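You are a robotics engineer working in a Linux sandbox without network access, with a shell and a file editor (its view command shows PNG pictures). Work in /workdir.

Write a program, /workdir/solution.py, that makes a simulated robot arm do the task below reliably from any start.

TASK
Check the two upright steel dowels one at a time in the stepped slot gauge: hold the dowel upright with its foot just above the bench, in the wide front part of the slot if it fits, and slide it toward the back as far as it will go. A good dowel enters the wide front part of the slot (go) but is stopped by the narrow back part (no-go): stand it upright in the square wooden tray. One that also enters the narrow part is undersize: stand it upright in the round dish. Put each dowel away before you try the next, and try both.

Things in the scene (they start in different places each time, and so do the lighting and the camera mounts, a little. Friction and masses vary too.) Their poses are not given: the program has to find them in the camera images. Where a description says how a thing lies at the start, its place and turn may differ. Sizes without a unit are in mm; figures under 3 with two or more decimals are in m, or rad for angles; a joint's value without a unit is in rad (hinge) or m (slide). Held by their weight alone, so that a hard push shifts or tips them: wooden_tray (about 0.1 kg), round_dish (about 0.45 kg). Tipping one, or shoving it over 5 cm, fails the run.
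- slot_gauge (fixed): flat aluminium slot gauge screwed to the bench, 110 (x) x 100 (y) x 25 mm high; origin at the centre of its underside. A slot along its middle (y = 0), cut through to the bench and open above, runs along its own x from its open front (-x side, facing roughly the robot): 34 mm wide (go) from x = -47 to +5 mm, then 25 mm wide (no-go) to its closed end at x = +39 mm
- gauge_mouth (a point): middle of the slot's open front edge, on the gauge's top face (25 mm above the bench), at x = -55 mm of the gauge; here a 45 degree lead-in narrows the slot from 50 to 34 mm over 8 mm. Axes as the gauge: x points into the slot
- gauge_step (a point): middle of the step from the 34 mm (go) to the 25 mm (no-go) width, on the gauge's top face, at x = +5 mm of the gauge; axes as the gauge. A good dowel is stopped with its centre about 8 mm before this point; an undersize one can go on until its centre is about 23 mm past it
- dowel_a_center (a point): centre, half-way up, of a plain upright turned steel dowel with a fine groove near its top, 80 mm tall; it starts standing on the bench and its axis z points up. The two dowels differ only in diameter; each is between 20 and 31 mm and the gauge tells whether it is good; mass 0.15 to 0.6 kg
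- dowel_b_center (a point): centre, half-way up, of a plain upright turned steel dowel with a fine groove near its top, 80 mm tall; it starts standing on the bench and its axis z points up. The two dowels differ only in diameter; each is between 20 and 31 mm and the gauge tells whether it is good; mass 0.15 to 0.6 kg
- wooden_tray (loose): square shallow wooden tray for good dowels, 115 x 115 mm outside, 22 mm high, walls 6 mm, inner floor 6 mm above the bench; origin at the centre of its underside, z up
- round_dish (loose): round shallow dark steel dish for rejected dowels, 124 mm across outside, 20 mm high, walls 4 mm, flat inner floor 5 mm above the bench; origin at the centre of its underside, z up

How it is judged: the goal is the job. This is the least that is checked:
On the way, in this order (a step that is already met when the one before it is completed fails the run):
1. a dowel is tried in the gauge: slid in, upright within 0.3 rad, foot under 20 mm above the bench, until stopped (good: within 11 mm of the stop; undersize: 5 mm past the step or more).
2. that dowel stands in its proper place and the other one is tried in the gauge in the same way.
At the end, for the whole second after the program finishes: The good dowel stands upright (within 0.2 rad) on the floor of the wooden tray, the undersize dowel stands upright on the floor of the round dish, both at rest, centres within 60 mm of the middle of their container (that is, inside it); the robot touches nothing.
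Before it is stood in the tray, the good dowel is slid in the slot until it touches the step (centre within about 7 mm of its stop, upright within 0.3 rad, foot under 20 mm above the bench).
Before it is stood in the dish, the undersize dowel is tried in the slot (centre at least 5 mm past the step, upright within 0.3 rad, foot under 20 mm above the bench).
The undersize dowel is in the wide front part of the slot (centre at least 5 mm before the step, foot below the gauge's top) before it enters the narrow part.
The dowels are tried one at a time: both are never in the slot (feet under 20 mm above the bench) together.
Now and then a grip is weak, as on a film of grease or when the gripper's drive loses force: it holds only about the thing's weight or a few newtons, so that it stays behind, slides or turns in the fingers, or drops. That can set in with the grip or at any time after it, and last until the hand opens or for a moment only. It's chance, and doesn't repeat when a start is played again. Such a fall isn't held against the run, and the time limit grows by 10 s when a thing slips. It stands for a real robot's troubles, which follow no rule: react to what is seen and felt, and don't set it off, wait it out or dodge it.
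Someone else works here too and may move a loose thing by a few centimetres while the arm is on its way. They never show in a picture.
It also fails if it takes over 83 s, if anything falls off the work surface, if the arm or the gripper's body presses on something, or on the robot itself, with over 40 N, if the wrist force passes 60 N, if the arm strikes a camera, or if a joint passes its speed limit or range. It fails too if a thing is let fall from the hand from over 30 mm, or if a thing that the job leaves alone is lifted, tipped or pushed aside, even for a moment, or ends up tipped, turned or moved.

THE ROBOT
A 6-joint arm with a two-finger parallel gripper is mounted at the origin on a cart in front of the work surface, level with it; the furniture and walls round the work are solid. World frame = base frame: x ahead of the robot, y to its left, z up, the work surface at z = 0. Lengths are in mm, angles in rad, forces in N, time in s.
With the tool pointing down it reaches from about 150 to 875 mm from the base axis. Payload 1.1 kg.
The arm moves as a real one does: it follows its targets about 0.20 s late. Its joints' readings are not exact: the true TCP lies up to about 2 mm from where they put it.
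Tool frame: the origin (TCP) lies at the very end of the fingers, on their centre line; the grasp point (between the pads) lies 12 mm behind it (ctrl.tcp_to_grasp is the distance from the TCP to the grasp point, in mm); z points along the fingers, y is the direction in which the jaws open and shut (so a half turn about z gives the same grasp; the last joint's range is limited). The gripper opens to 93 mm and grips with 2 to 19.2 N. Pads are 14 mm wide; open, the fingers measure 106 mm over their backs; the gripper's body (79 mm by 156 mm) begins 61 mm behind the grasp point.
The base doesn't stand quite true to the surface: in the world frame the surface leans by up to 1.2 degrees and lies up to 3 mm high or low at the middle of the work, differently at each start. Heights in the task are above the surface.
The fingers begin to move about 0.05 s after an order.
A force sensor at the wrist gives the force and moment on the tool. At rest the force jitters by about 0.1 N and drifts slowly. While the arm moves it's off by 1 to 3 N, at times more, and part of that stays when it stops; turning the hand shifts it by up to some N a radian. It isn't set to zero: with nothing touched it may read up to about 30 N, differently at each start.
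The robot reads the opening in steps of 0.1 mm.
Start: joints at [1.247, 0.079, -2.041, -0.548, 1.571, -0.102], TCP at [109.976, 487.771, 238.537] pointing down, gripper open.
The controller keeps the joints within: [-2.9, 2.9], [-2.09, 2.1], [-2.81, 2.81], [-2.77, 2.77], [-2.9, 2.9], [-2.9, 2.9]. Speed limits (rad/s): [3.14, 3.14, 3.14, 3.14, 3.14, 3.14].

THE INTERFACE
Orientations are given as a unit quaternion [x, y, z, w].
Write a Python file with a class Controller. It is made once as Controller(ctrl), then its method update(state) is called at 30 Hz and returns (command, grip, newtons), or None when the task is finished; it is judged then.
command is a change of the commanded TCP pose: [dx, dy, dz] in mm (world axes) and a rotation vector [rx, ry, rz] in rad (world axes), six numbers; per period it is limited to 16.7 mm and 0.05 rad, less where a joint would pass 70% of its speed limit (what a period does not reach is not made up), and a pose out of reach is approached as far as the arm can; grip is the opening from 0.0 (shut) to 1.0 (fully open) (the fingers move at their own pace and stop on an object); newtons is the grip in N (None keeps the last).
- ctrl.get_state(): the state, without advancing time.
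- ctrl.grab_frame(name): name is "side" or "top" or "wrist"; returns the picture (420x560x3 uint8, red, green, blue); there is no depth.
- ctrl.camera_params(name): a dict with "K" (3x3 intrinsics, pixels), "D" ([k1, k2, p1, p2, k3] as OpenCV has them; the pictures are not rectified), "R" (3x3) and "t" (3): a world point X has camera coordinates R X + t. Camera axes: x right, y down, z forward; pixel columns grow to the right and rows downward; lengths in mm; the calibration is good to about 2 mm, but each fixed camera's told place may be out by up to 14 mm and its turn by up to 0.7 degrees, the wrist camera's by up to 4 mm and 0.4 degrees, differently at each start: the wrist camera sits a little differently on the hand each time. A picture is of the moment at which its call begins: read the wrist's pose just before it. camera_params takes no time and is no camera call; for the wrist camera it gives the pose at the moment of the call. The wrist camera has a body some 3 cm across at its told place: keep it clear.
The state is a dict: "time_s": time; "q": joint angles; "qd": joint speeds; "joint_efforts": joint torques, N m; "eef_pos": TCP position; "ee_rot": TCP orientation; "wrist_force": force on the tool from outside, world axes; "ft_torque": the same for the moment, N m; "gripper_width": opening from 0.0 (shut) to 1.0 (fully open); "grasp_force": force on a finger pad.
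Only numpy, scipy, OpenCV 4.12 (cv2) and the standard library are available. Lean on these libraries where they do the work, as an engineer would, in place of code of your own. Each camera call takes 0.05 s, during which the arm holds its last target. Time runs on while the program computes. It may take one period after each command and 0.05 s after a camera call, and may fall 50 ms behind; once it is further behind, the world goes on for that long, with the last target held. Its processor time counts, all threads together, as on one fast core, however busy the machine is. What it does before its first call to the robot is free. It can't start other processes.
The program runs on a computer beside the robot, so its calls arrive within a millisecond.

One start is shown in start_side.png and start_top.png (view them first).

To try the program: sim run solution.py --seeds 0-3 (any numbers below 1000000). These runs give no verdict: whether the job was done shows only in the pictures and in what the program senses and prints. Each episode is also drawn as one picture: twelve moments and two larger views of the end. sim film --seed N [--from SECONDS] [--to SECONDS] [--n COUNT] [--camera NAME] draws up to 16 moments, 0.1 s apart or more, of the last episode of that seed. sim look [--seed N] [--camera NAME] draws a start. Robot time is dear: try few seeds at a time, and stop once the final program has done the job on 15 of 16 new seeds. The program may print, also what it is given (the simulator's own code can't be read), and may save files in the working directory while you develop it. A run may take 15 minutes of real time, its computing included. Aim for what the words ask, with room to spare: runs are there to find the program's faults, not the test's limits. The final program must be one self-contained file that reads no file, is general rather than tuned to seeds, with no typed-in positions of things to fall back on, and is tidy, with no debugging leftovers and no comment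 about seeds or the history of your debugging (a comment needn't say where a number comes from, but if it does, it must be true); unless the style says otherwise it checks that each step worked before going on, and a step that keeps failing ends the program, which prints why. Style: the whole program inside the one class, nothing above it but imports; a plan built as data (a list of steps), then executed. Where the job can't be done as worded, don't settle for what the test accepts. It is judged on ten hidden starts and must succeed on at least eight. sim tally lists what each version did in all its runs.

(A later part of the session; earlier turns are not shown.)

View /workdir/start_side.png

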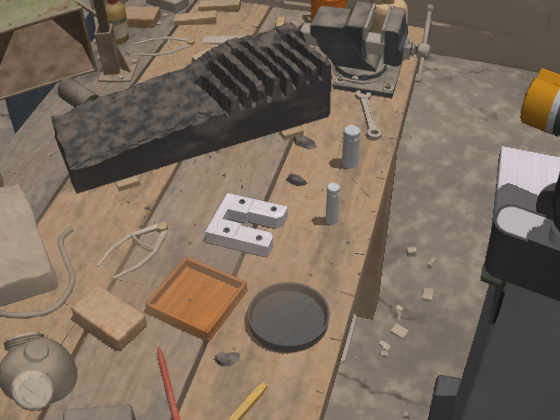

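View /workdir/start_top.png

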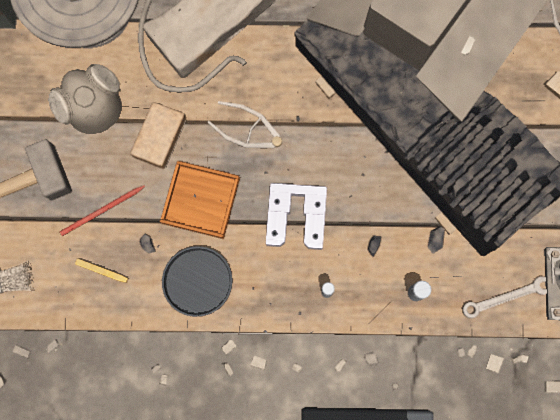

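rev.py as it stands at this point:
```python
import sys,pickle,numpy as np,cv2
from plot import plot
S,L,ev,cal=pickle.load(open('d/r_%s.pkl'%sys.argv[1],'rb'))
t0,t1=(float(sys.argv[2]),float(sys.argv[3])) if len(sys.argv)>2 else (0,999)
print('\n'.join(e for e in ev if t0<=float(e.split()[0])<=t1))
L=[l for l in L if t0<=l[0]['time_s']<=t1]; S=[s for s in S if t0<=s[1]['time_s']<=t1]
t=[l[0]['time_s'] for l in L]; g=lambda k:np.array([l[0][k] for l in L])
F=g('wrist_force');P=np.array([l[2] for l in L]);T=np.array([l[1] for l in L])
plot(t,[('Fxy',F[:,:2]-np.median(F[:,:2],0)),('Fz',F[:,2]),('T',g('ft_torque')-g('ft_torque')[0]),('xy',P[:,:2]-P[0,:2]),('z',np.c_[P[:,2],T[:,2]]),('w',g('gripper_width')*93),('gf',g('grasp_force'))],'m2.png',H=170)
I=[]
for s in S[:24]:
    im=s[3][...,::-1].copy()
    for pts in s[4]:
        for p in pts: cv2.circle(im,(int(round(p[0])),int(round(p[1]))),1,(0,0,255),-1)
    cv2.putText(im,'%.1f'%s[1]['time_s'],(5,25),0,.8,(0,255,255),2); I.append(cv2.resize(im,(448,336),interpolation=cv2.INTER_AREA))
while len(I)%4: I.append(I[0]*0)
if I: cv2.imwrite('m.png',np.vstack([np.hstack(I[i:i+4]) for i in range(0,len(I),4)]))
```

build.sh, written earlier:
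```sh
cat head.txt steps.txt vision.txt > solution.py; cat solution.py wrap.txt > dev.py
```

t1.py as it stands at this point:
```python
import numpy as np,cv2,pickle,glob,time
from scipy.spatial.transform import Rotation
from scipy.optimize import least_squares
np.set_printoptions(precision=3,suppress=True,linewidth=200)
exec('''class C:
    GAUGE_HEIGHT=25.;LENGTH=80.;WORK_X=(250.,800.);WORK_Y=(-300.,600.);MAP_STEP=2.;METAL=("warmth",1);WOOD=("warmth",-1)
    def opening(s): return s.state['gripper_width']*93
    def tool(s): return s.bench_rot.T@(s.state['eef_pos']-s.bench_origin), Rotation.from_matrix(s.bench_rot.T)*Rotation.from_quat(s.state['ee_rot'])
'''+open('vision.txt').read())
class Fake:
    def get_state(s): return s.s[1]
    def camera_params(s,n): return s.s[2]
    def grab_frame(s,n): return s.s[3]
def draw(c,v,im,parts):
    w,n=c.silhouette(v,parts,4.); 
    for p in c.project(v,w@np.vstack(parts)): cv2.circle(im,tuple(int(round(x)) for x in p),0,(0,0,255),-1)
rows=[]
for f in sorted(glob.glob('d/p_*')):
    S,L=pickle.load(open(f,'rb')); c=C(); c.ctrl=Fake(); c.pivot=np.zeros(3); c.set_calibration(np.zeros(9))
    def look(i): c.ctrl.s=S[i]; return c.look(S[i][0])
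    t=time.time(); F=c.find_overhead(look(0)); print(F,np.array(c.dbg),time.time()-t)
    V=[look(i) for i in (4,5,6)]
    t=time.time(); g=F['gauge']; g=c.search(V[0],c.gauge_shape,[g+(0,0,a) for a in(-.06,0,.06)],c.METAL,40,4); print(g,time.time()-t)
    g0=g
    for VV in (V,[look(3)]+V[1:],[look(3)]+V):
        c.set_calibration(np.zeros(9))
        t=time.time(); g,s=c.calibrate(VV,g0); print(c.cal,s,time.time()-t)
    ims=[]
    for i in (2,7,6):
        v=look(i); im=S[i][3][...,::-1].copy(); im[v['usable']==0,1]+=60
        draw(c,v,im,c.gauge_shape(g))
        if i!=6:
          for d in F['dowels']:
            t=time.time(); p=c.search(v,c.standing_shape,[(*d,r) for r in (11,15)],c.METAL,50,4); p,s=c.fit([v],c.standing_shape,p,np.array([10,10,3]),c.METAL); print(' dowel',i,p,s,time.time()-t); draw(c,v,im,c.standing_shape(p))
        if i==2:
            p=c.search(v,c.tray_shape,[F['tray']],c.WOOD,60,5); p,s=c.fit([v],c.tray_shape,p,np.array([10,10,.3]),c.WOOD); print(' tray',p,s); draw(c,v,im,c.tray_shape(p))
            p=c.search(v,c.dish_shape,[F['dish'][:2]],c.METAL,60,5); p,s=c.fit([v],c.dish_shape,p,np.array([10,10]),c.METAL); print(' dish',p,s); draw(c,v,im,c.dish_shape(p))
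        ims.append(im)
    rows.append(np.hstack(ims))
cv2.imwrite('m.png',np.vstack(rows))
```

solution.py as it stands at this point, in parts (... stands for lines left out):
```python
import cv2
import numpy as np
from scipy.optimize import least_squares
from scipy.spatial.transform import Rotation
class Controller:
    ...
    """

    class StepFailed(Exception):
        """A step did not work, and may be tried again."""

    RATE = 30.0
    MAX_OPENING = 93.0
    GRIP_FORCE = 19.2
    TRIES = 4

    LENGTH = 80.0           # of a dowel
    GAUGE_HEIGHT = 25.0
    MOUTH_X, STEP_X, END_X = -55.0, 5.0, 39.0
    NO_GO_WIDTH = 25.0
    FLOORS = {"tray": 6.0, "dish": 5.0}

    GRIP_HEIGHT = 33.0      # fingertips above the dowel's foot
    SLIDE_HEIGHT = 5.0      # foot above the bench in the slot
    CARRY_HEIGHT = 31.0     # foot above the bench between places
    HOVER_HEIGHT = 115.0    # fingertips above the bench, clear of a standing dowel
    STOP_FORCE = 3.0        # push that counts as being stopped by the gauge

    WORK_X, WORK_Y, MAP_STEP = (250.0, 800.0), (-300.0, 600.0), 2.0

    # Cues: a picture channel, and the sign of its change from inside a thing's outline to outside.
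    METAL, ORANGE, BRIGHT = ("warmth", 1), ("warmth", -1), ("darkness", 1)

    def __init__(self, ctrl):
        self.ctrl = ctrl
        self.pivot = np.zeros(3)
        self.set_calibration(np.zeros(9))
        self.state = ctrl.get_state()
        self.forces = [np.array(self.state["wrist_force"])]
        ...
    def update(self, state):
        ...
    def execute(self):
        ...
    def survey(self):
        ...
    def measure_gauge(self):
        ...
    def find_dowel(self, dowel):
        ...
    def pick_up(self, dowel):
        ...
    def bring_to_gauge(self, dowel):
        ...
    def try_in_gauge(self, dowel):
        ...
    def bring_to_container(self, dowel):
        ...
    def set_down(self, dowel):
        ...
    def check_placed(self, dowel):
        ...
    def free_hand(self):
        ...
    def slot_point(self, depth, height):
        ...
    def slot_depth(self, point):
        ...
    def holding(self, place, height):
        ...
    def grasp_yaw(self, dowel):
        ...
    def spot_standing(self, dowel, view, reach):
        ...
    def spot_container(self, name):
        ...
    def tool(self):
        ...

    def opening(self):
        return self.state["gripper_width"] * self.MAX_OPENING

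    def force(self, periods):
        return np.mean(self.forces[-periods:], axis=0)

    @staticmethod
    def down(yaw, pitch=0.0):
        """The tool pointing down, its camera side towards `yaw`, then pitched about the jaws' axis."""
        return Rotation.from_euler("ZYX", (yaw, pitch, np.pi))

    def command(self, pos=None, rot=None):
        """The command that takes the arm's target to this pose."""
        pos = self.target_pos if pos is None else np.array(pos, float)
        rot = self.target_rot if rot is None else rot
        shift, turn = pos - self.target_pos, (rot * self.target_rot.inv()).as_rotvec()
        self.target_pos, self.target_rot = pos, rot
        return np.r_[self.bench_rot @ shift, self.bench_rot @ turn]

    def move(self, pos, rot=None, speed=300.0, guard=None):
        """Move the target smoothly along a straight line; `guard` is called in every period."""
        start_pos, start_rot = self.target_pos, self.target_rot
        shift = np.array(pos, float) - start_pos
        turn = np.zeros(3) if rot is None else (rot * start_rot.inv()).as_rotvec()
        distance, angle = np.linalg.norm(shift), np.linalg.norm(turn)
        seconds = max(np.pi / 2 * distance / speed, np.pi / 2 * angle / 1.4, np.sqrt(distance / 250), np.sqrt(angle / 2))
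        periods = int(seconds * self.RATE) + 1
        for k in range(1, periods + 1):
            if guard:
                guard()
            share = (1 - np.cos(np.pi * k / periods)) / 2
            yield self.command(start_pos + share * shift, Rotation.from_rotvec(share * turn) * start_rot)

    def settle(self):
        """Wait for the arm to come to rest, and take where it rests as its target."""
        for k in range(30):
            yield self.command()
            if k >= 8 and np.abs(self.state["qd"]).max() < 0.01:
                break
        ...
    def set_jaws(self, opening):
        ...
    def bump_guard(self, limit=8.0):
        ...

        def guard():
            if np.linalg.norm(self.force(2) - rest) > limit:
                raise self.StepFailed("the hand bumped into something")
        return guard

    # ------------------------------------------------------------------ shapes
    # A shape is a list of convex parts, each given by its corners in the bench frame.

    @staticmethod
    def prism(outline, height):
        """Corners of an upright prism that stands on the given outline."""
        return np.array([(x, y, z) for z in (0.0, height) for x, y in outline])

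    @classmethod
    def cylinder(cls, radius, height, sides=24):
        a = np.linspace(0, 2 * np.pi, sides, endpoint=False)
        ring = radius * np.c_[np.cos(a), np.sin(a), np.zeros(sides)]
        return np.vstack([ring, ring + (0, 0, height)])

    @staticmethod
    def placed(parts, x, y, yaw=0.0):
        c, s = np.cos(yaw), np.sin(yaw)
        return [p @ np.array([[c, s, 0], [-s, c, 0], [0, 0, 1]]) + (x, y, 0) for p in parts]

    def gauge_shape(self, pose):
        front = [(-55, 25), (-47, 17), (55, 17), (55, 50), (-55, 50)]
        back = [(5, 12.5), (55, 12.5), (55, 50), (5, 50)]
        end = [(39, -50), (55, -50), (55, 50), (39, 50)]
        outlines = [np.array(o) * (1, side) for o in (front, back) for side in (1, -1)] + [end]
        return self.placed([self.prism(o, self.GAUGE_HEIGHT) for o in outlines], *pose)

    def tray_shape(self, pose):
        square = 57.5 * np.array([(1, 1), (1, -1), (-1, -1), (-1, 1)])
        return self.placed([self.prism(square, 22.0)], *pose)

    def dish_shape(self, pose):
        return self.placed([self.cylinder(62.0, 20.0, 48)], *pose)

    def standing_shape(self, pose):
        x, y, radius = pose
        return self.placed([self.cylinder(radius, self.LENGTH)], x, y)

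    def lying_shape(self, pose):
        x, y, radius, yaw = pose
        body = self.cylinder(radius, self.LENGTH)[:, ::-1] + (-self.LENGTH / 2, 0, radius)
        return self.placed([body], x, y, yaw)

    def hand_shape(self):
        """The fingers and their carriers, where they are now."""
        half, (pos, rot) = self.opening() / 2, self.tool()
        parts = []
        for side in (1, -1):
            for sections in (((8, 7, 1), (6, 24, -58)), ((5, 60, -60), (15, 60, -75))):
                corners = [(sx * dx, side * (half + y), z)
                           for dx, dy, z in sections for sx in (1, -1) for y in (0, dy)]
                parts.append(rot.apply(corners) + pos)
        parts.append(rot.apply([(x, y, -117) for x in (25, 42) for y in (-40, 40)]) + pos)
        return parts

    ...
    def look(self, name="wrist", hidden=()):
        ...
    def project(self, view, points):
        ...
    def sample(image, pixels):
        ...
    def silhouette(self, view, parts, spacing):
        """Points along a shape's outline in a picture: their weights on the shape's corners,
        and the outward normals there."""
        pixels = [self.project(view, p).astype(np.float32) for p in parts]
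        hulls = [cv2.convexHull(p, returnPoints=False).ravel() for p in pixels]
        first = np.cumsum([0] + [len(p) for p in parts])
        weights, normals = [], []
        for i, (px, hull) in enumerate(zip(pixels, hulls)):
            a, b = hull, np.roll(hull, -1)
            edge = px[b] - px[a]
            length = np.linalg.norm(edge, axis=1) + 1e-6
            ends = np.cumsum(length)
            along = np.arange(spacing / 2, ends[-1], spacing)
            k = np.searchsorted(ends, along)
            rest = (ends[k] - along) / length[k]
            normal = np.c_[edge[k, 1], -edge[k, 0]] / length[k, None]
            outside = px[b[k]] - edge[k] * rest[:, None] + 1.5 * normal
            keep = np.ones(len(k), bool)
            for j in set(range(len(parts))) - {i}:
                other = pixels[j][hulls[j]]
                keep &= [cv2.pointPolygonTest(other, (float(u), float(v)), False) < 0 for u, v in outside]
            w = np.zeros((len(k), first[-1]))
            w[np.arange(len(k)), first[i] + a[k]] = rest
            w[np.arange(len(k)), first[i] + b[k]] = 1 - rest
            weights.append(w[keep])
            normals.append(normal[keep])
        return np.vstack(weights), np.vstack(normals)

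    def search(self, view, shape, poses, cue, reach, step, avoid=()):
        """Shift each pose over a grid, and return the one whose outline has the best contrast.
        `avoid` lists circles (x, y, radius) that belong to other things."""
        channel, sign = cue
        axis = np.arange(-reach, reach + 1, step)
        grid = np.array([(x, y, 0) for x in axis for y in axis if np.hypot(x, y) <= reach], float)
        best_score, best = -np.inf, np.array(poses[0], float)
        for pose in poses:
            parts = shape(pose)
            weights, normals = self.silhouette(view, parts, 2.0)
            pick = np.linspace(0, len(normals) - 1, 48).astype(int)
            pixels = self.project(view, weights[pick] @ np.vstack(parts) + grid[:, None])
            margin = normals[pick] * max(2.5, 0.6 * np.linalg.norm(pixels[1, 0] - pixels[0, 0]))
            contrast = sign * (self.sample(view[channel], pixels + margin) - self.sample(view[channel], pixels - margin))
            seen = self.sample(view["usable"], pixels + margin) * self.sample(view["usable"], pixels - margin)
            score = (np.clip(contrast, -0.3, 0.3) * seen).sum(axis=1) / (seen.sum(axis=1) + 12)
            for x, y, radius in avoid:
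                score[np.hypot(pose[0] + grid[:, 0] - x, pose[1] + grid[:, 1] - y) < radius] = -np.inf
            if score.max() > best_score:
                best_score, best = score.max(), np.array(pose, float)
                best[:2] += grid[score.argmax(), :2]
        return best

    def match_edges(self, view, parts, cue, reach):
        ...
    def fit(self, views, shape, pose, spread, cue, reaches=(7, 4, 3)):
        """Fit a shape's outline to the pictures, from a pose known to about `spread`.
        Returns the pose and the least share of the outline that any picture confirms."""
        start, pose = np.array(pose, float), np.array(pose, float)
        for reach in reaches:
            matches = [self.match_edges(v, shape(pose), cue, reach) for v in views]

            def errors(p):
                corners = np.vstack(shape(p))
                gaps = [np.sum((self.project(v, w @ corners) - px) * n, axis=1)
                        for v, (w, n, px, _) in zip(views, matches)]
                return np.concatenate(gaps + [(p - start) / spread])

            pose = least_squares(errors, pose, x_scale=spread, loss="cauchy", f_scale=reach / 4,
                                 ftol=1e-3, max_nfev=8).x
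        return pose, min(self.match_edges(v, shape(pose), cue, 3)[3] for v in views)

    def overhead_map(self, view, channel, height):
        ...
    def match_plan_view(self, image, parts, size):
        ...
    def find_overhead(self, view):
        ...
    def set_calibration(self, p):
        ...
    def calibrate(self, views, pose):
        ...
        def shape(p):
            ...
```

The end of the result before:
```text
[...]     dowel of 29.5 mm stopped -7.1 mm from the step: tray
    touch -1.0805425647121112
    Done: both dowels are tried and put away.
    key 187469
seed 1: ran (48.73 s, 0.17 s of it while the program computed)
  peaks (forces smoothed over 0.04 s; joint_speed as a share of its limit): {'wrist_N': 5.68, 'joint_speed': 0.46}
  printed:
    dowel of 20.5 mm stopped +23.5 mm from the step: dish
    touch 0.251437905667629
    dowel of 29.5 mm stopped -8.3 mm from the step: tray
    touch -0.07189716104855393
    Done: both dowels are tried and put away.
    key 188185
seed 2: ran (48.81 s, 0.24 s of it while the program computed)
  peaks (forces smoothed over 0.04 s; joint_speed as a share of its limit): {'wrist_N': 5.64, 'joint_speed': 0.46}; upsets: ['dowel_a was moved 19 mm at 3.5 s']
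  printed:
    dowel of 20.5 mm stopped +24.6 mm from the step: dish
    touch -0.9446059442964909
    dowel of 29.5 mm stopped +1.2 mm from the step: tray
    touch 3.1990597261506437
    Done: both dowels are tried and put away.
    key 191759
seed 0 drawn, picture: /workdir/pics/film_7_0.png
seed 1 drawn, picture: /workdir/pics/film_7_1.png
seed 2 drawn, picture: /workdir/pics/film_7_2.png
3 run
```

```bash
cd /workdir; python3 rev.py 191759
```

View /workdir/m.png

View /workdir/m2.png

View /workdir/pics/film_7_2.png

```text
7.0 fit shape [563.595 188.465  -0.244   0.331   0.016  -0.008  -1.452   4.401  -0.074   0.004   0.01   -0.003] 1.00
8.7 fit standing_shape [466.049 122.819   9.997] 1.00
10.5 fit standing_shape [466.464 122.317   9.966] 0.90
24.2 fit dish_shape [610.306 343.735] 0.69
30.2 fit standing_shape [427.627  44.012  14.444] 1.00
31.8 fit standing_shape [428.079  43.488  14.486] 0.74
44.1 fit tray_shape [462.23  333.757   0.234] 0.74
```

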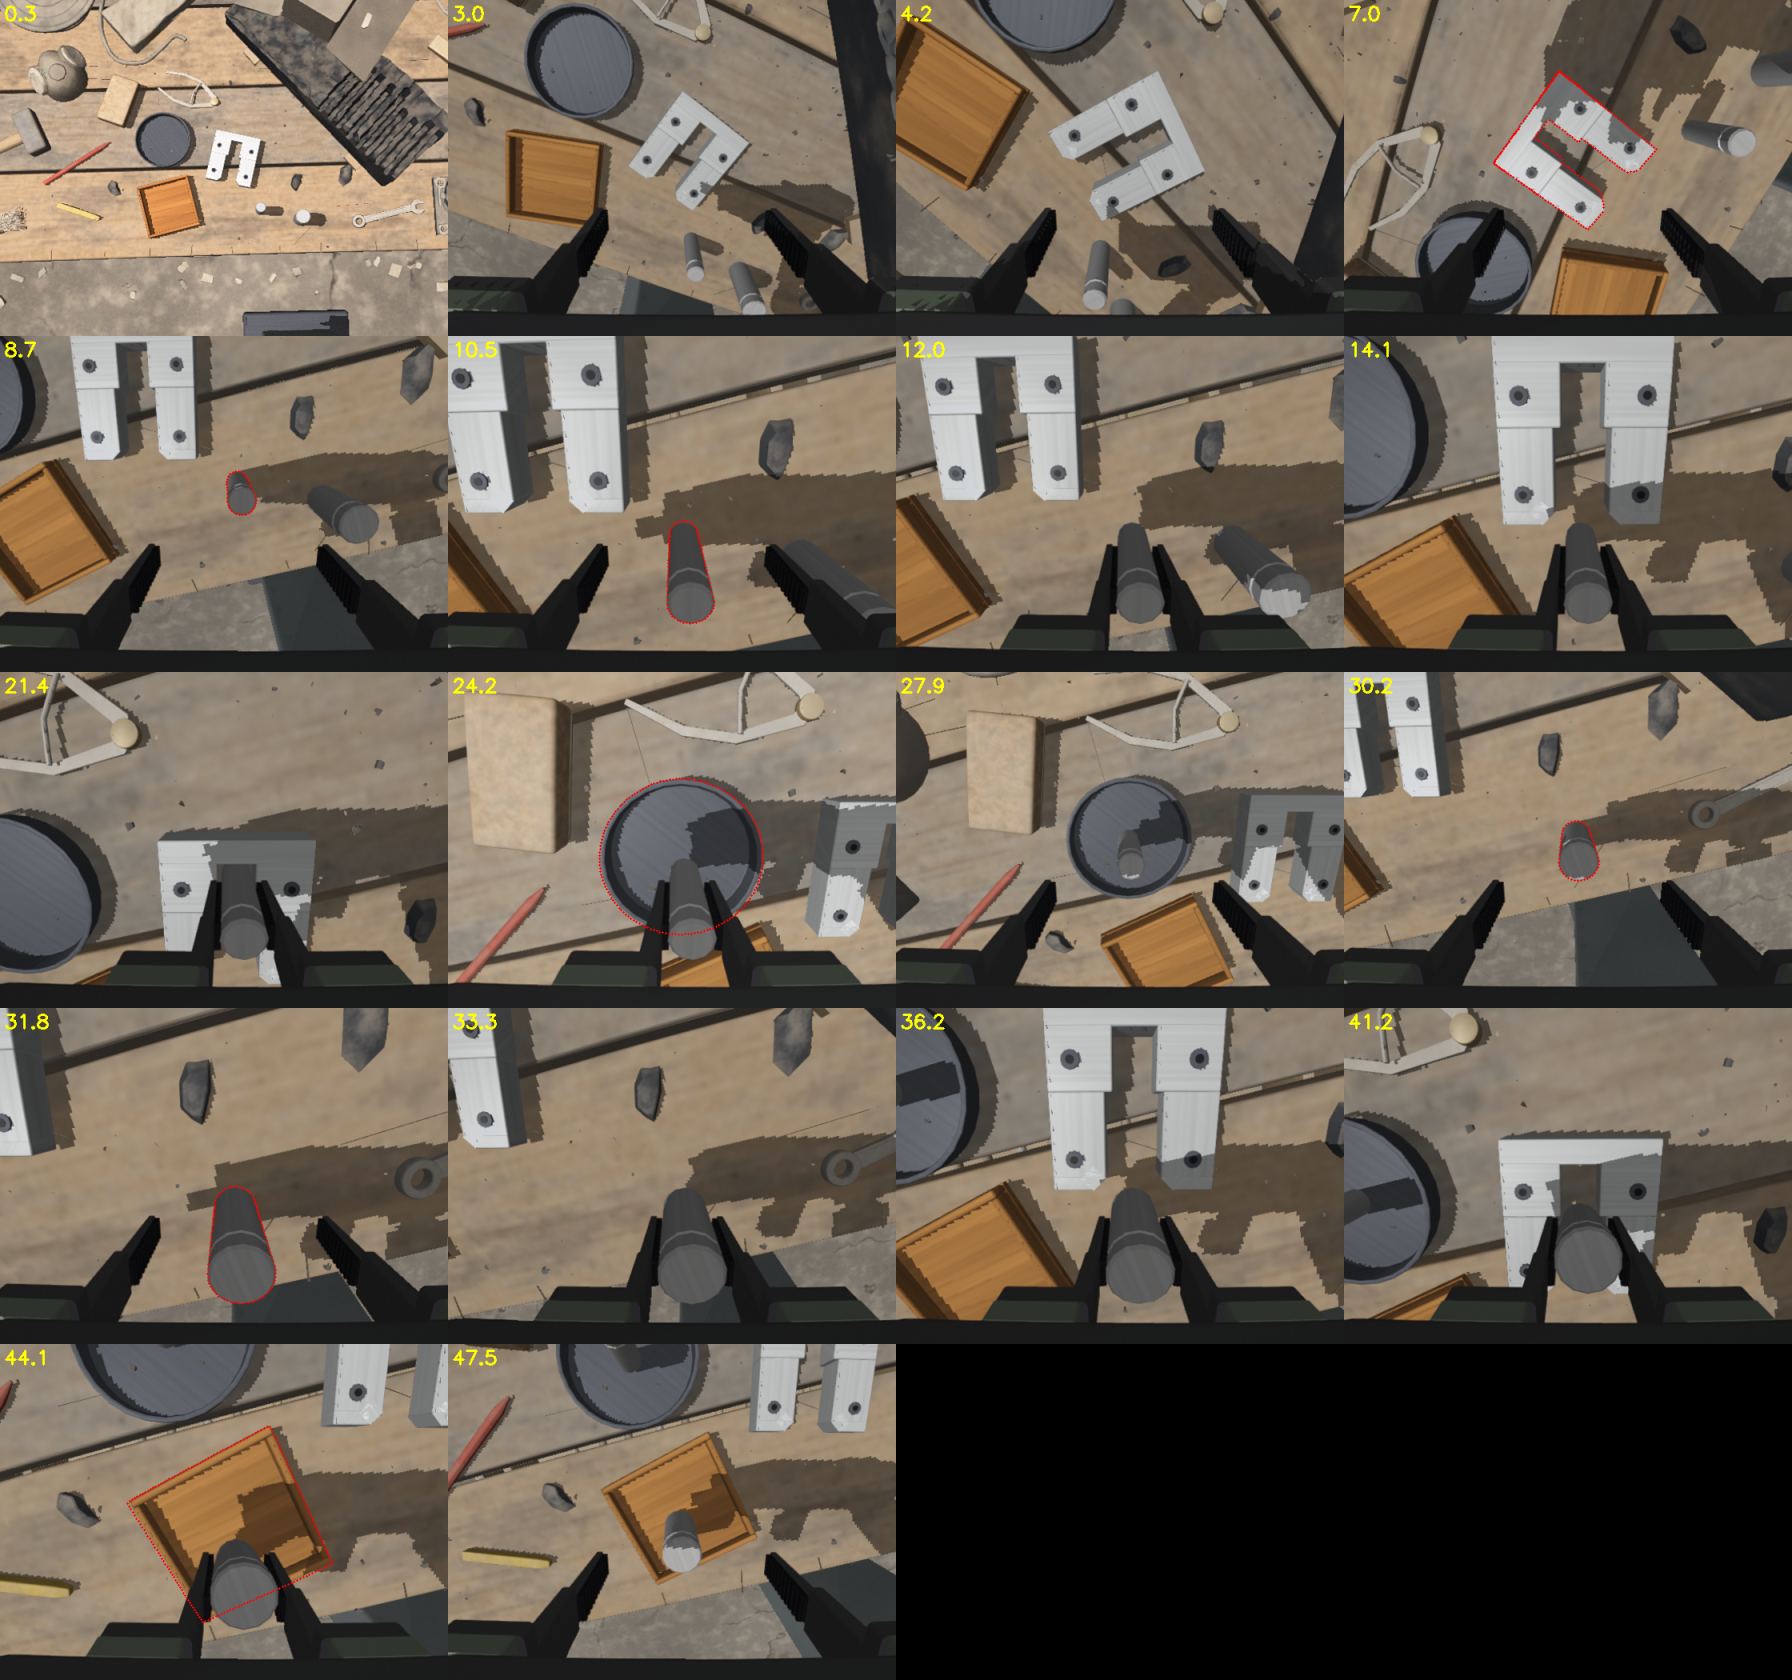

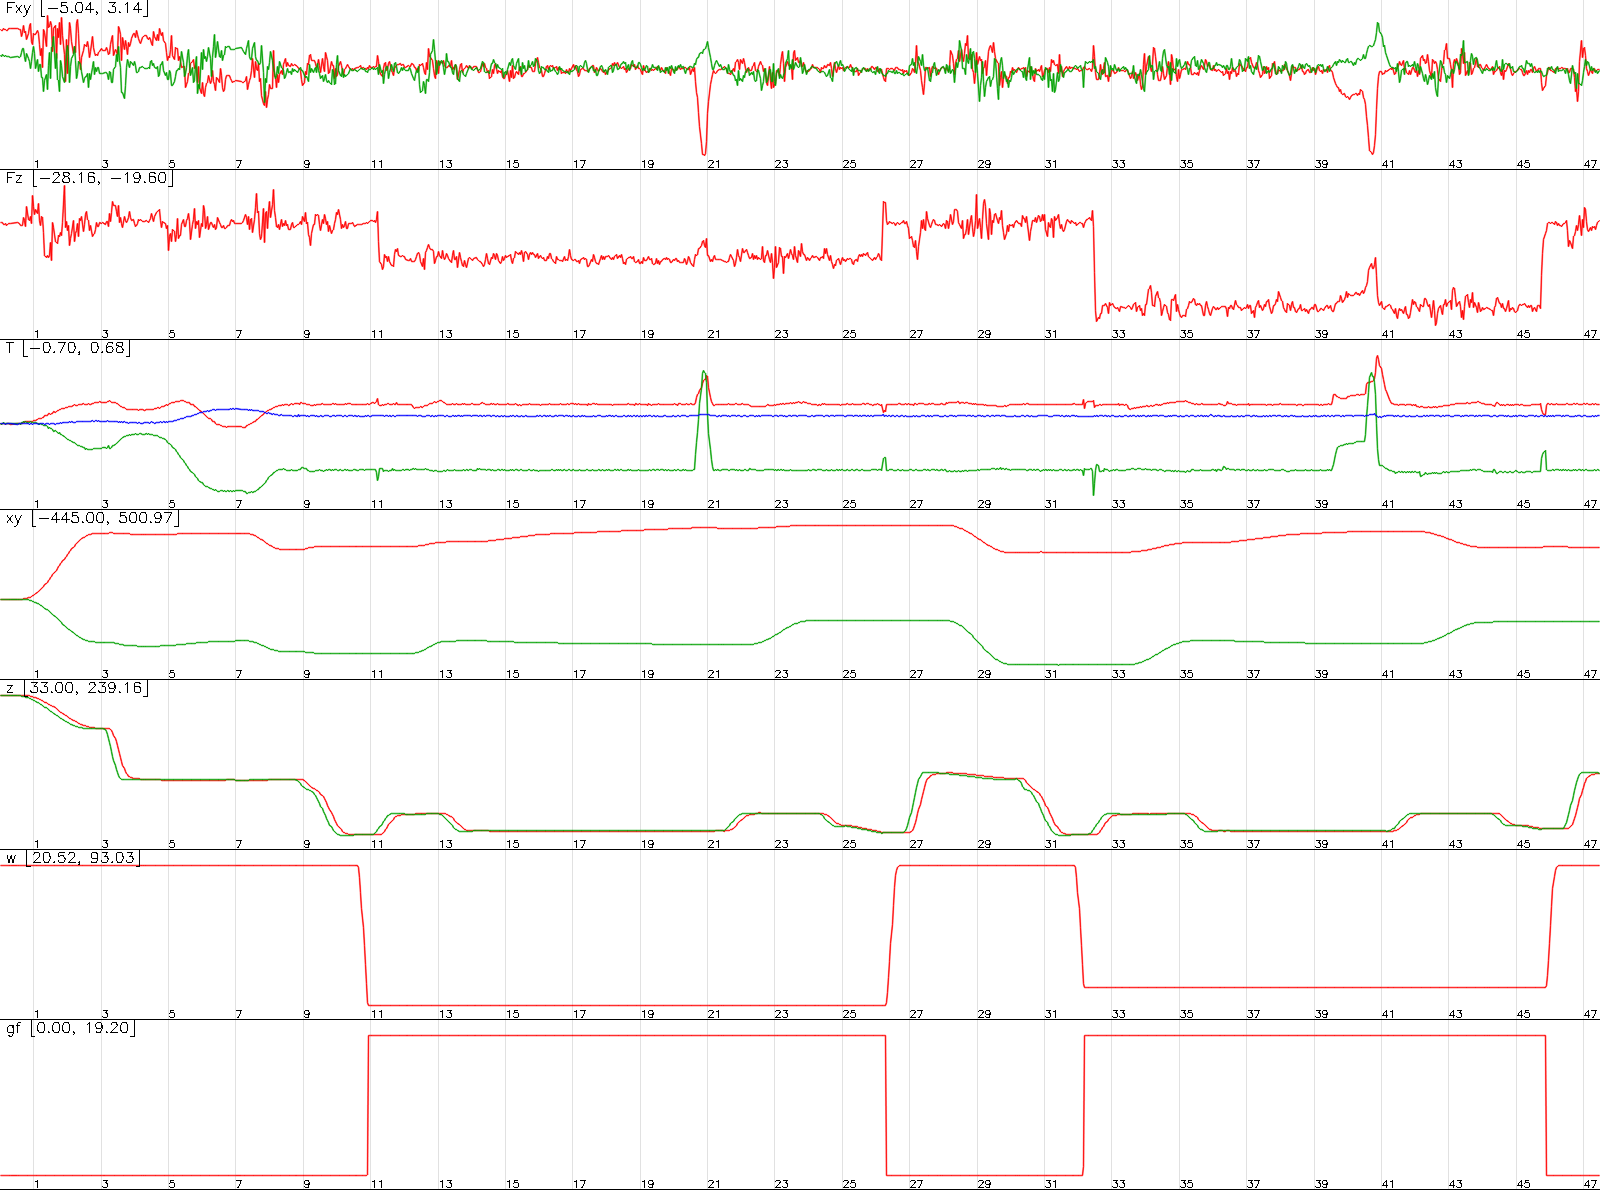

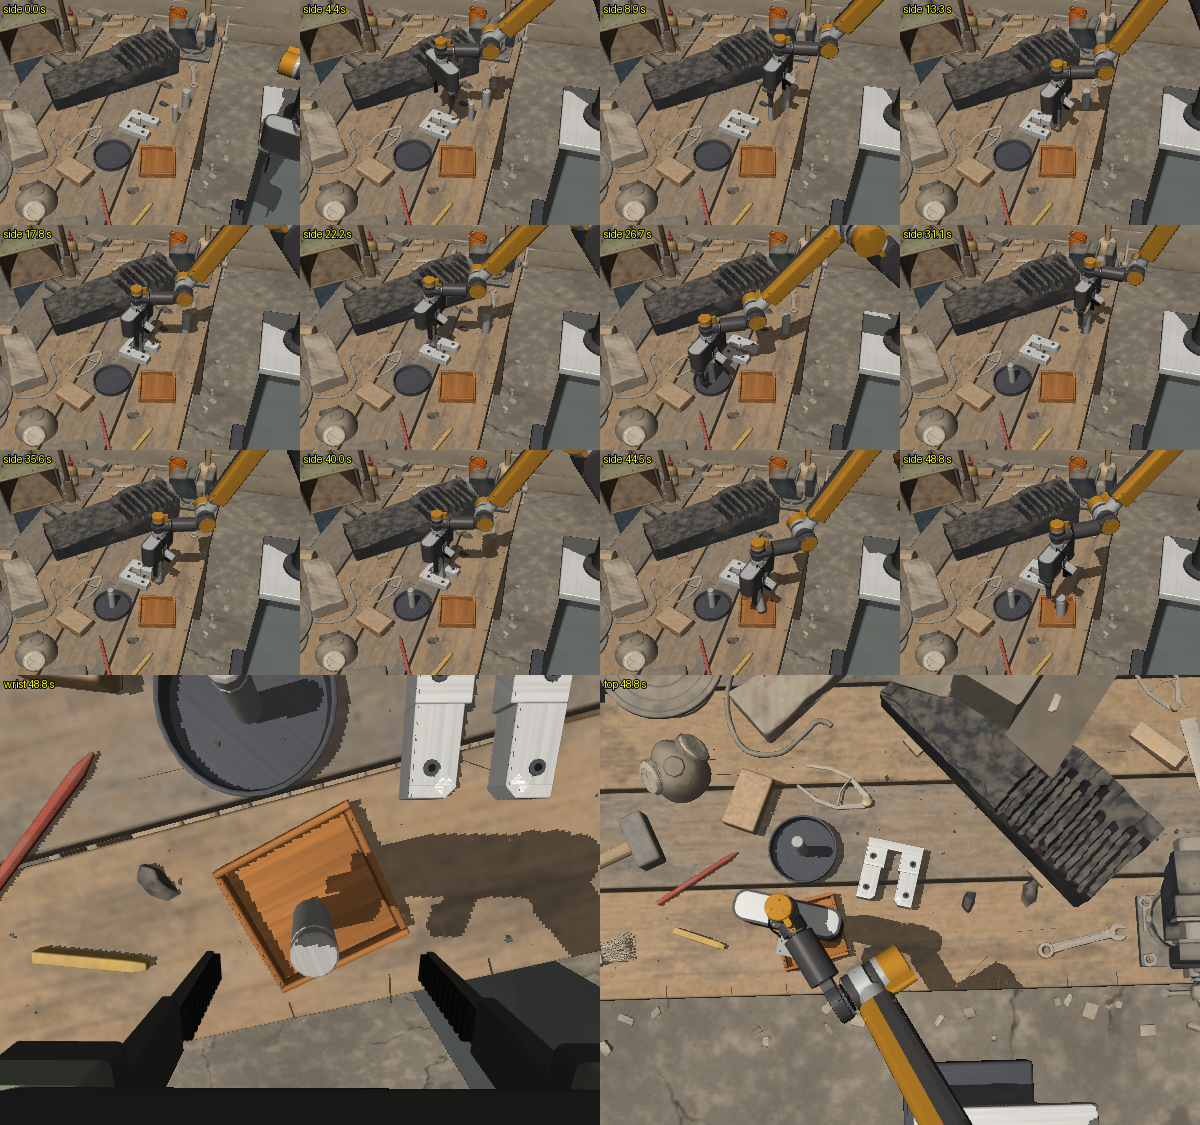

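```bash
cd /workdir; python3 - <<'E'
s=open('vision.txt').read()
s=s.replace('''    def standing_shape(self, pose):
        x, y, radius = pose
        return self.placed([self.cylinder(radius, self.LENGTH)], x, y)
''','''    def standing_shape(self, pose, level=0.0):
        x, y, radius = pose
        return [self.cylinder(radius, self.LENGTH) + (x, y, level)]

    def held_shape(self, pose):
        """The held dowel, from its top's tool x and z and its turn about the jaws' axis."""
        x, z, turn = pose
        pos, rot = self.tool()
        body = Rotation.from_euler("y", turn).apply(self.cylinder(self.held["width"] / 2, self.LENGTH))
        return [rot.apply(body + (x, 0, z)) + pos]

    def with_top_face(self, parts):
        """A dowel's shape with the rim of its top, which shows even against other metal."""
        return parts + [max(np.split(parts[0], 2), key=lambda ring: ring[:, 2].mean())]
''')
a=s.index("    def lying_shape");b=s.index("    def hand_shape")
s=s[:a]+s[b:]
s=s.replace("    # A shape is a list of convex parts, each given by its corners in the bench frame.",
"    # A shape is a list of convex parts, each given by its corners in the bench frame.\n    # A flat part is a face, whose whole rim shows.")
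s=s.replace('''            for j in set(range(len(parts))) - {i}:
''','''            solid = np.linalg.matrix_rank(parts[i] - parts[i][0], tol=1e-3) == 3
            for j in set(range(len(parts))) - {i} if solid else ():
''')
a=s.index("    def search(");b=s.index("    def fit(")
s=s[:a]+'''    def contrast(self, view, inner, outer, cue):
        """How strongly the cue changes from the inner to the outer pixels."""
        warmer = self.sample(view["warmth"], outer) - self.sample(view["warmth"], inner)
        if cue != self.ANY:
            return cue * warmer
        return np.hypot(warmer, 0.4 * (self.sample(view["darkness"], outer) - self.sample(view["darkness"], inner)))

    def search(self, view, shape, poses, cue, reach, step, avoid=(), axes=np.eye(3)[:2]):
        """Shift each pose over a grid along two axes, and return the one whose outline stands out best.
        `avoid` lists circles (x, y, radius) that belong to other things."""
        line = step * np.arange(-(reach // step), reach // step + 1)
        grid = np.array([(x, y) for x in line for y in line if np.hypot(x, y) <= reach], float)
        best_score, best = -np.inf, np.array(poses[0], float)
        for pose in poses:
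            parts = shape(pose)
            weights, normals = self.silhouette(view, parts, 2.0)
            pick = np.linspace(0, len(normals) - 1, 48).astype(int)
            pixels = self.project(view, weights[pick] @ np.vstack(parts) + (grid @ axes)[:, None])
            middle = len(grid) // 2
            margin = normals[pick] * max(2.5, 0.6 * np.linalg.norm(pixels[middle + 1, 0] - pixels[middle, 0]))
            inner, outer = pixels - margin, pixels + margin
            seen = self.sample(view["usable"], inner) * self.sample(view["usable"], outer)
            score = (np.tanh(self.contrast(view, inner, outer, cue) / 0.15) * seen).sum(axis=1) / (seen.sum(axis=1) + 12)
            for x, y, radius in avoid:
                score[np.linalg.norm(grid + pose[:2] - (x, y), axis=1) < radius] = -np.inf
            if score.max() > best_score:
                best_score, best = score.max(), np.array(pose, float)
                best[:2] += grid[score.argmax()]
        return best

    def match_edges(self, view, parts, cue, reach):
        """Look along each outline normal for the strongest step in the cue. Returns the weights,
        normals and pixels of the steps found, and the share of the visible outline they confirm."""
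        weights, normals = self.silhouette(view, parts, 4.0)
        pixels = self.project(view, weights @ np.vstack(parts))
        offsets = np.arange(-reach - 1.5, reach + 1.6, 0.5)
        lines = pixels[:, None] + offsets[:, None] * normals[:, None]
        rise = self.contrast(view, lines[:, :-4], lines[:, 4:], cue)
        k, rows = rise[:, 1:-1].argmax(axis=1) + 1, np.arange(len(rise))
        left, peak, right = rise[rows, k - 1], rise[rows, k], rise[rows, k + 1]
        vertex = 0.5 * (right - left) / np.maximum(2 * peak - left - right, 1e-6)
        offset = offsets[k + 2] + 0.5 * np.clip(vertex, -1, 1)
        seen = self.sample(view["usable"], lines).min(axis=1) > 0.99
        found = seen & (peak > 0.04)
        support = np.sum(found & (np.abs(offset) < 2.0)) / max(seen.sum(), 0.35 * len(seen))
        return weights[found], normals[found], (pixels + offset[:, None] * normals)[found], support

'''+s[b:]
s=s.replace("self.match_edges(v, shape(pose), cue, 3)[3]","self.match_edges(v, shape(pose), cue, 4)[3]")
open('vision.txt','w').write(s)
s=open('head.txt').read()
s=s.replace('''    # Cues: a picture channel, and the sign of its change from inside a thing's outline to outside.
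    METAL, ORANGE, BRIGHT = ("warmth", 1), ("warmth", -1), ("darkness", 1)
''','''    # What marks an outline: warmer outside, warmer inside, or any change of colour or brightness.
    METAL, ORANGE, ANY = 1, -1, 0
''')
open('head.txt','w').write(s)
E
cat > t2.py <<'E'
import numpy as np,cv2,pickle,glob,time,sys
np.set_printoptions(precision=2,suppress=True,linewidth=200)
exec(open('solution.py').read())
class Fake:
    def get_state(s): return s.s[1]
    def camera_params(s,n): return s.s[2]
    def grab_frame(s,n): return s.s[3]
def load(f):
    S,L,ev,cal=pickle.load(open(f,'rb')); F=Fake(); F.s=S[0]; c=Controller(F); c.pivot=np.r_[cal[:2],0]; c.set_calibration(cal[3:]); c.gauge=cal[:3]
    return c,F,S
if __name__=='__main__':
  for f in sorted(glob.glob('d/r_*')):
    c,F,S=load(f); print(f)
    for s in S:
        if not s[5]: continue
        F.s=s; c.held=s[5]; t=time.time(); v=c.look(); axes=c.tool()[1].as_matrix().T[[0,2]]
        top=lambda p:c.with_top_face(c.held_shape(p))[1:]
        p=c.search(v,top,[(0,-47,0)],c.ANY,14,1.5,axes=axes); t1=time.time()-t
        full=lambda p:c.with_top_face(c.held_shape(p))
        q=c.search(v,full,[(-35*np.sin(a),-32,a) for a in np.arange(-.6,.61,.06)],c.ANY,24,1.5,axes=axes)
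        q2,sup=c.fit([v],full,q,np.array([5,5,.2]),c.ANY,(4,3))
        print('%.1f'%s[1]['time_s'],p,'%.3f'%t1,q,q2,'%.2f %.3f'%(sup,time.time()-t))
E
sh build.sh; OMP_NUM_THREADS=1 python3 t2.py
```

```text
d/r_187469.pkl
12.1 [  0.  -45.5   0. ] 0.023 [  0.  -45.5  -0. ] [  7.27 -53.35  -0.08] 0.83 0.236
13.9 [  0.  -45.5   0. ] 0.009 [  0.  -45.5  -0. ] [  7.43 -53.58  -0.08] 0.83 0.143
21.2 [  0.  -45.5   0. ] 0.007 [  8.69 -54.5   -0.12] [ 12.41 -59.09  -0.14] 0.79 0.146
24.4 [  0.  -45.5   0. ] 0.006 [  0.  -45.5  -0. ] [  8.45 -54.94  -0.08] 0.72 0.169
33.8 [ -1.5 -44.    0. ] 0.008 [ -1.5 -44.   -0. ] [  8.31 -54.09  -0.09] 0.90 0.160
36.9 [ -1.5 -44.    0. ] 0.007 [  6.6  -53.    -0.06] [  9.04 -54.87  -0.1 ] 0.85 0.186
41.1 [ -1.5 -44.    0. ] 0.008 [ -1.5 -44.   -0. ] [  9.11 -54.84  -0.1 ] 0.85 0.210
44.7 [  0.  -45.5   0. ] 0.009 [  6.6  -53.    -0.06] [  9.2  -55.11  -0.1 ] 0.84 0.212
d/r_188185.pkl
12.0 [  0. -47.   0.] 0.009 [  0. -47.  -0.] [ -0.64 -46.01  -0.  ] 0.96 0.131
14.3 [ -3.  -42.5   0. ] 0.006 [ -1.5 -44.   -0. ] [ -0.89 -45.56  -0.  ] 1.00 0.131
21.4 [  0. -47.   0.] 0.009 [ -9.73 -32.    -0.42] [-10.25 -31.79  -0.39] 0.71 0.146
24.9 [ -3.  -42.5   0. ] 0.011 [ -9.73 -32.    -0.42] [-10.4  -31.48  -0.39] 0.87 0.186
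34.2 [  0. -47.   0.] 0.009 [  0. -47.  -0.] [ -0.57 -46.38  -0.  ] 1.00 0.140
36.9 [  0. -47.   0.] 0.010 [  0. -47.  -0.] [ -0.55 -46.42  -0.  ] 1.00 0.185
41.0 [  0. -47.   0.] 0.010 [  0. -47.  -0.] [ -0.57 -46.37  -0.  ] 0.92 0.182
43.7 [  0. -47.   0.] 0.010 [10.34 -8.   -0.3 ] [ 12.13 -12.55  -0.38] 0.51 0.167
d/r_191759.pkl
12.0 [  0.  -45.5   0. ] 0.008 [ -1.5 -44.   -0. ] [ -0.31 -45.29  -0.02] 1.00 0.173
14.1 [  0.  -45.5   0. ] 0.007 [ -1.5 -44.   -0. ] [ -0.18 -45.48  -0.02] 0.98 0.133
21.4 [  0.  -45.5   0. ] 0.005 [  7.16 -51.5   -0.48] [  7.28 -51.12  -0.51] 0.81 0.132
24.2 [  0.  -45.5   0. ] 0.008 [  5.27 -48.5   -0.42] [  7.73 -51.94  -0.47] 0.67 0.169
33.3 [  0.  -45.5   0. ] 0.008 [  0.  -45.5  -0. ] [  0.3  -46.    -0.02] 0.99 0.161
36.2 [  0.  -45.5   0. ] 0.006 [  0.  -45.5  -0. ] [  0.01 -45.44  -0.01] 1.00 0.128
41.2 [ 12. -53.   0.] 0.006 [ 11.84 -50.    -0.3 ] [ 11.33 -49.19  -0.29] 0.87 0.131
44.1 [ 12. -53.   0.] 0.007 [  5.32 -42.5   -0.24] [  6.07 -43.35  -0.25] 0.94 0.141
```

```bash
cd /workdir; python3 - <<'E'
s=open('vision.txt').read()
a=s.index("    def held_shape");b=s.index("    def with_top_face")
s=s[:a]+'''    def held_shape(self, pose):
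        """The held dowel, after it has slid along its axis and turned about the middle of the pads."""
        slide, turn = pose
        pos, rot = self.tool()
        body = self.cylinder(self.held["width"] / 2, self.LENGTH)
        body[:, 2] += self.held["grip_height"] - self.LENGTH + self.PAD_MIDDLE + slide
        body = Rotation.from_euler("y", turn).apply(body) + (self.held["offset"], 0, -self.PAD_MIDDLE)
        return [rot.apply(body) + pos]

'''+s[b:]
a=s.index("    def search(");b=s.index("    def match_edges")
s=s[:a]+'''    @staticmethod
    def disc(reach, step):
        """A grid of shifts in x and y."""
        line = np.arange(-reach, reach + 1, step)
        return np.array([(x, y) for x in line for y in line if np.hypot(x, y) <= reach], float)

    def search(self, view, shape, poses, shifts, cue, margin=3.0):
        """Add each shift to the first coordinates of each pose, and return the pose whose outline
        has the best contrast between `margin` pixels inside and outside it."""
        count = shifts.shape[1]
        best_score, best = -np.inf, None
        for pose in np.array(poses, float):
            parts = shape(pose)
            axes = np.array([shape(pose + unit)[0][0] - parts[0][0] for unit in np.eye(len(pose))[:count]])
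            weights, normals = self.silhouette(view, parts, 2.0)
            pick = np.linspace(0, len(normals) - 1, 48).astype(int)
            pixels = self.project(view, weights[pick] @ np.vstack(parts) + (shifts @ axes)[:, None])
            inner, outer = pixels - margin * normals[pick], pixels + margin * normals[pick]
            seen = self.sample(view["usable"], inner) * self.sample(view["usable"], outer)
            strength = np.tanh(self.contrast(view, inner, outer, cue) / 0.15)
            score = (strength * seen).sum(axis=1) / (seen.sum(axis=1) + 12)
            if score.max() > best_score:
                best_score, best = score.max(), pose
                best[:count] += shifts[score.argmax()]
        return best

'''+s[b:]
open('vision.txt','w').write(s)
s=open('head.txt').read()
s=s.replace("    GRIP_FORCE = 19.2\n","    GRIP_FORCE = 19.2\n    PAD_MIDDLE = 15.0       # behind the fingertips\n")
open('head.txt','w').write(s)
s=open('t2.py').read()
a=s.index("if __name__")
s=s[:a]+'''if __name__=='__main__':
  I=[]
  for f in sorted(glob.glob('d/r_*')):
    c,F,S=load(f); print(f)
    for s in S:
        if not s[5]: continue
        F.s=s; c.held=dict(s[5],grip_height=s[5]['foot'],offset=0); t=time.time(); v=c.look()
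        top=lambda p:c.with_top_face(c.held_shape(p))[1:]
        sl=np.arange(-12,40,1.)[:,None]
        p=c.search(v,top,[(0,0)],sl,c.ANY,2); t1=time.time()-t
        full=lambda p:c.with_top_face(c.held_shape(p))
        q=c.search(v,full,[(0,a) for a in np.arange(-.6,.61,.04)],sl,c.ANY,2)
        print('%.1f'%s[1]['time_s'],p,'%.3f'%t1,q,'%.3f'%(time.time()-t))
        im=s[3][...,::-1].copy(); w,n=c.silhouette(v,full(q),6.)
        for x in c.project(v,w@np.vstack(full(q))): cv2.circle(im,(int(round(x[0])),int(round(x[1]))),1,(0,0,255),-1)
        I.append(im[190:400,200:400])
  cv2.imwrite('m.png',np.vstack([np.hstack(I[i:i+8]) for i in (0,8,16)]))
'''
open('t2.py','w').write(s)
E
sh build.sh; OMP_NUM_THREADS=1 python3 t2.py
```

View /workdir/m.png

```text
d/r_187469.pkl
12.1 [1. 0.] 0.012 [1. 0.] 0.054
13.9 [1. 0.] 0.005 [1. 0.] 0.046
21.2 [1. 0.] 0.004 [-1.   -0.08] 0.044
24.4 [1. 0.] 0.004 [1. 0.] 0.045
33.8 [1. 0.] 0.005 [1. 0.] 0.051
36.9 [1. 0.] 0.004 [1. 0.] 0.047
41.1 [1. 0.] 0.004 [1. 0.] 0.047
44.7 [1. 0.] 0.004 [1. 0.] 0.047
d/r_188185.pkl
12.0 [0. 0.] 0.007 [0. 0.] 0.048
14.3 [0. 0.] 0.005 [0. 0.] 0.062
21.4 [0. 0.] 0.006 [-2.   -0.04] 0.056
24.9 [0. 0.] 0.006 [0. 0.] 0.064
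34.2 [0. 0.] 0.008 [0. 0.] 0.071
36.9 [0. 0.] 0.006 [0. 0.] 0.068
41.0 [0. 0.] 0.005 [0. 0.] 0.070
43.7 [0. 0.] 0.007 [0. 0.] 0.072
d/r_191759.pkl
12.0 [1. 0.] 0.006 [1. 0.] 0.069
14.1 [1. 0.] 0.005 [1. 0.] 0.067
21.4 [1. 0.] 0.005 [-10.    -0.24] 0.066
24.2 [1. 0.] 0.005 [1. 0.] 0.066
33.3 [1. 0.] 0.006 [1. 0.] 0.074
36.2 [1. 0.] 0.006 [1. 0.] 0.070
41.2 [8. 0.] 0.005 [-1.   -0.28] 0.069
44.1 [8. 0.] 0.005 [-1.   -0.28] 0.069
```

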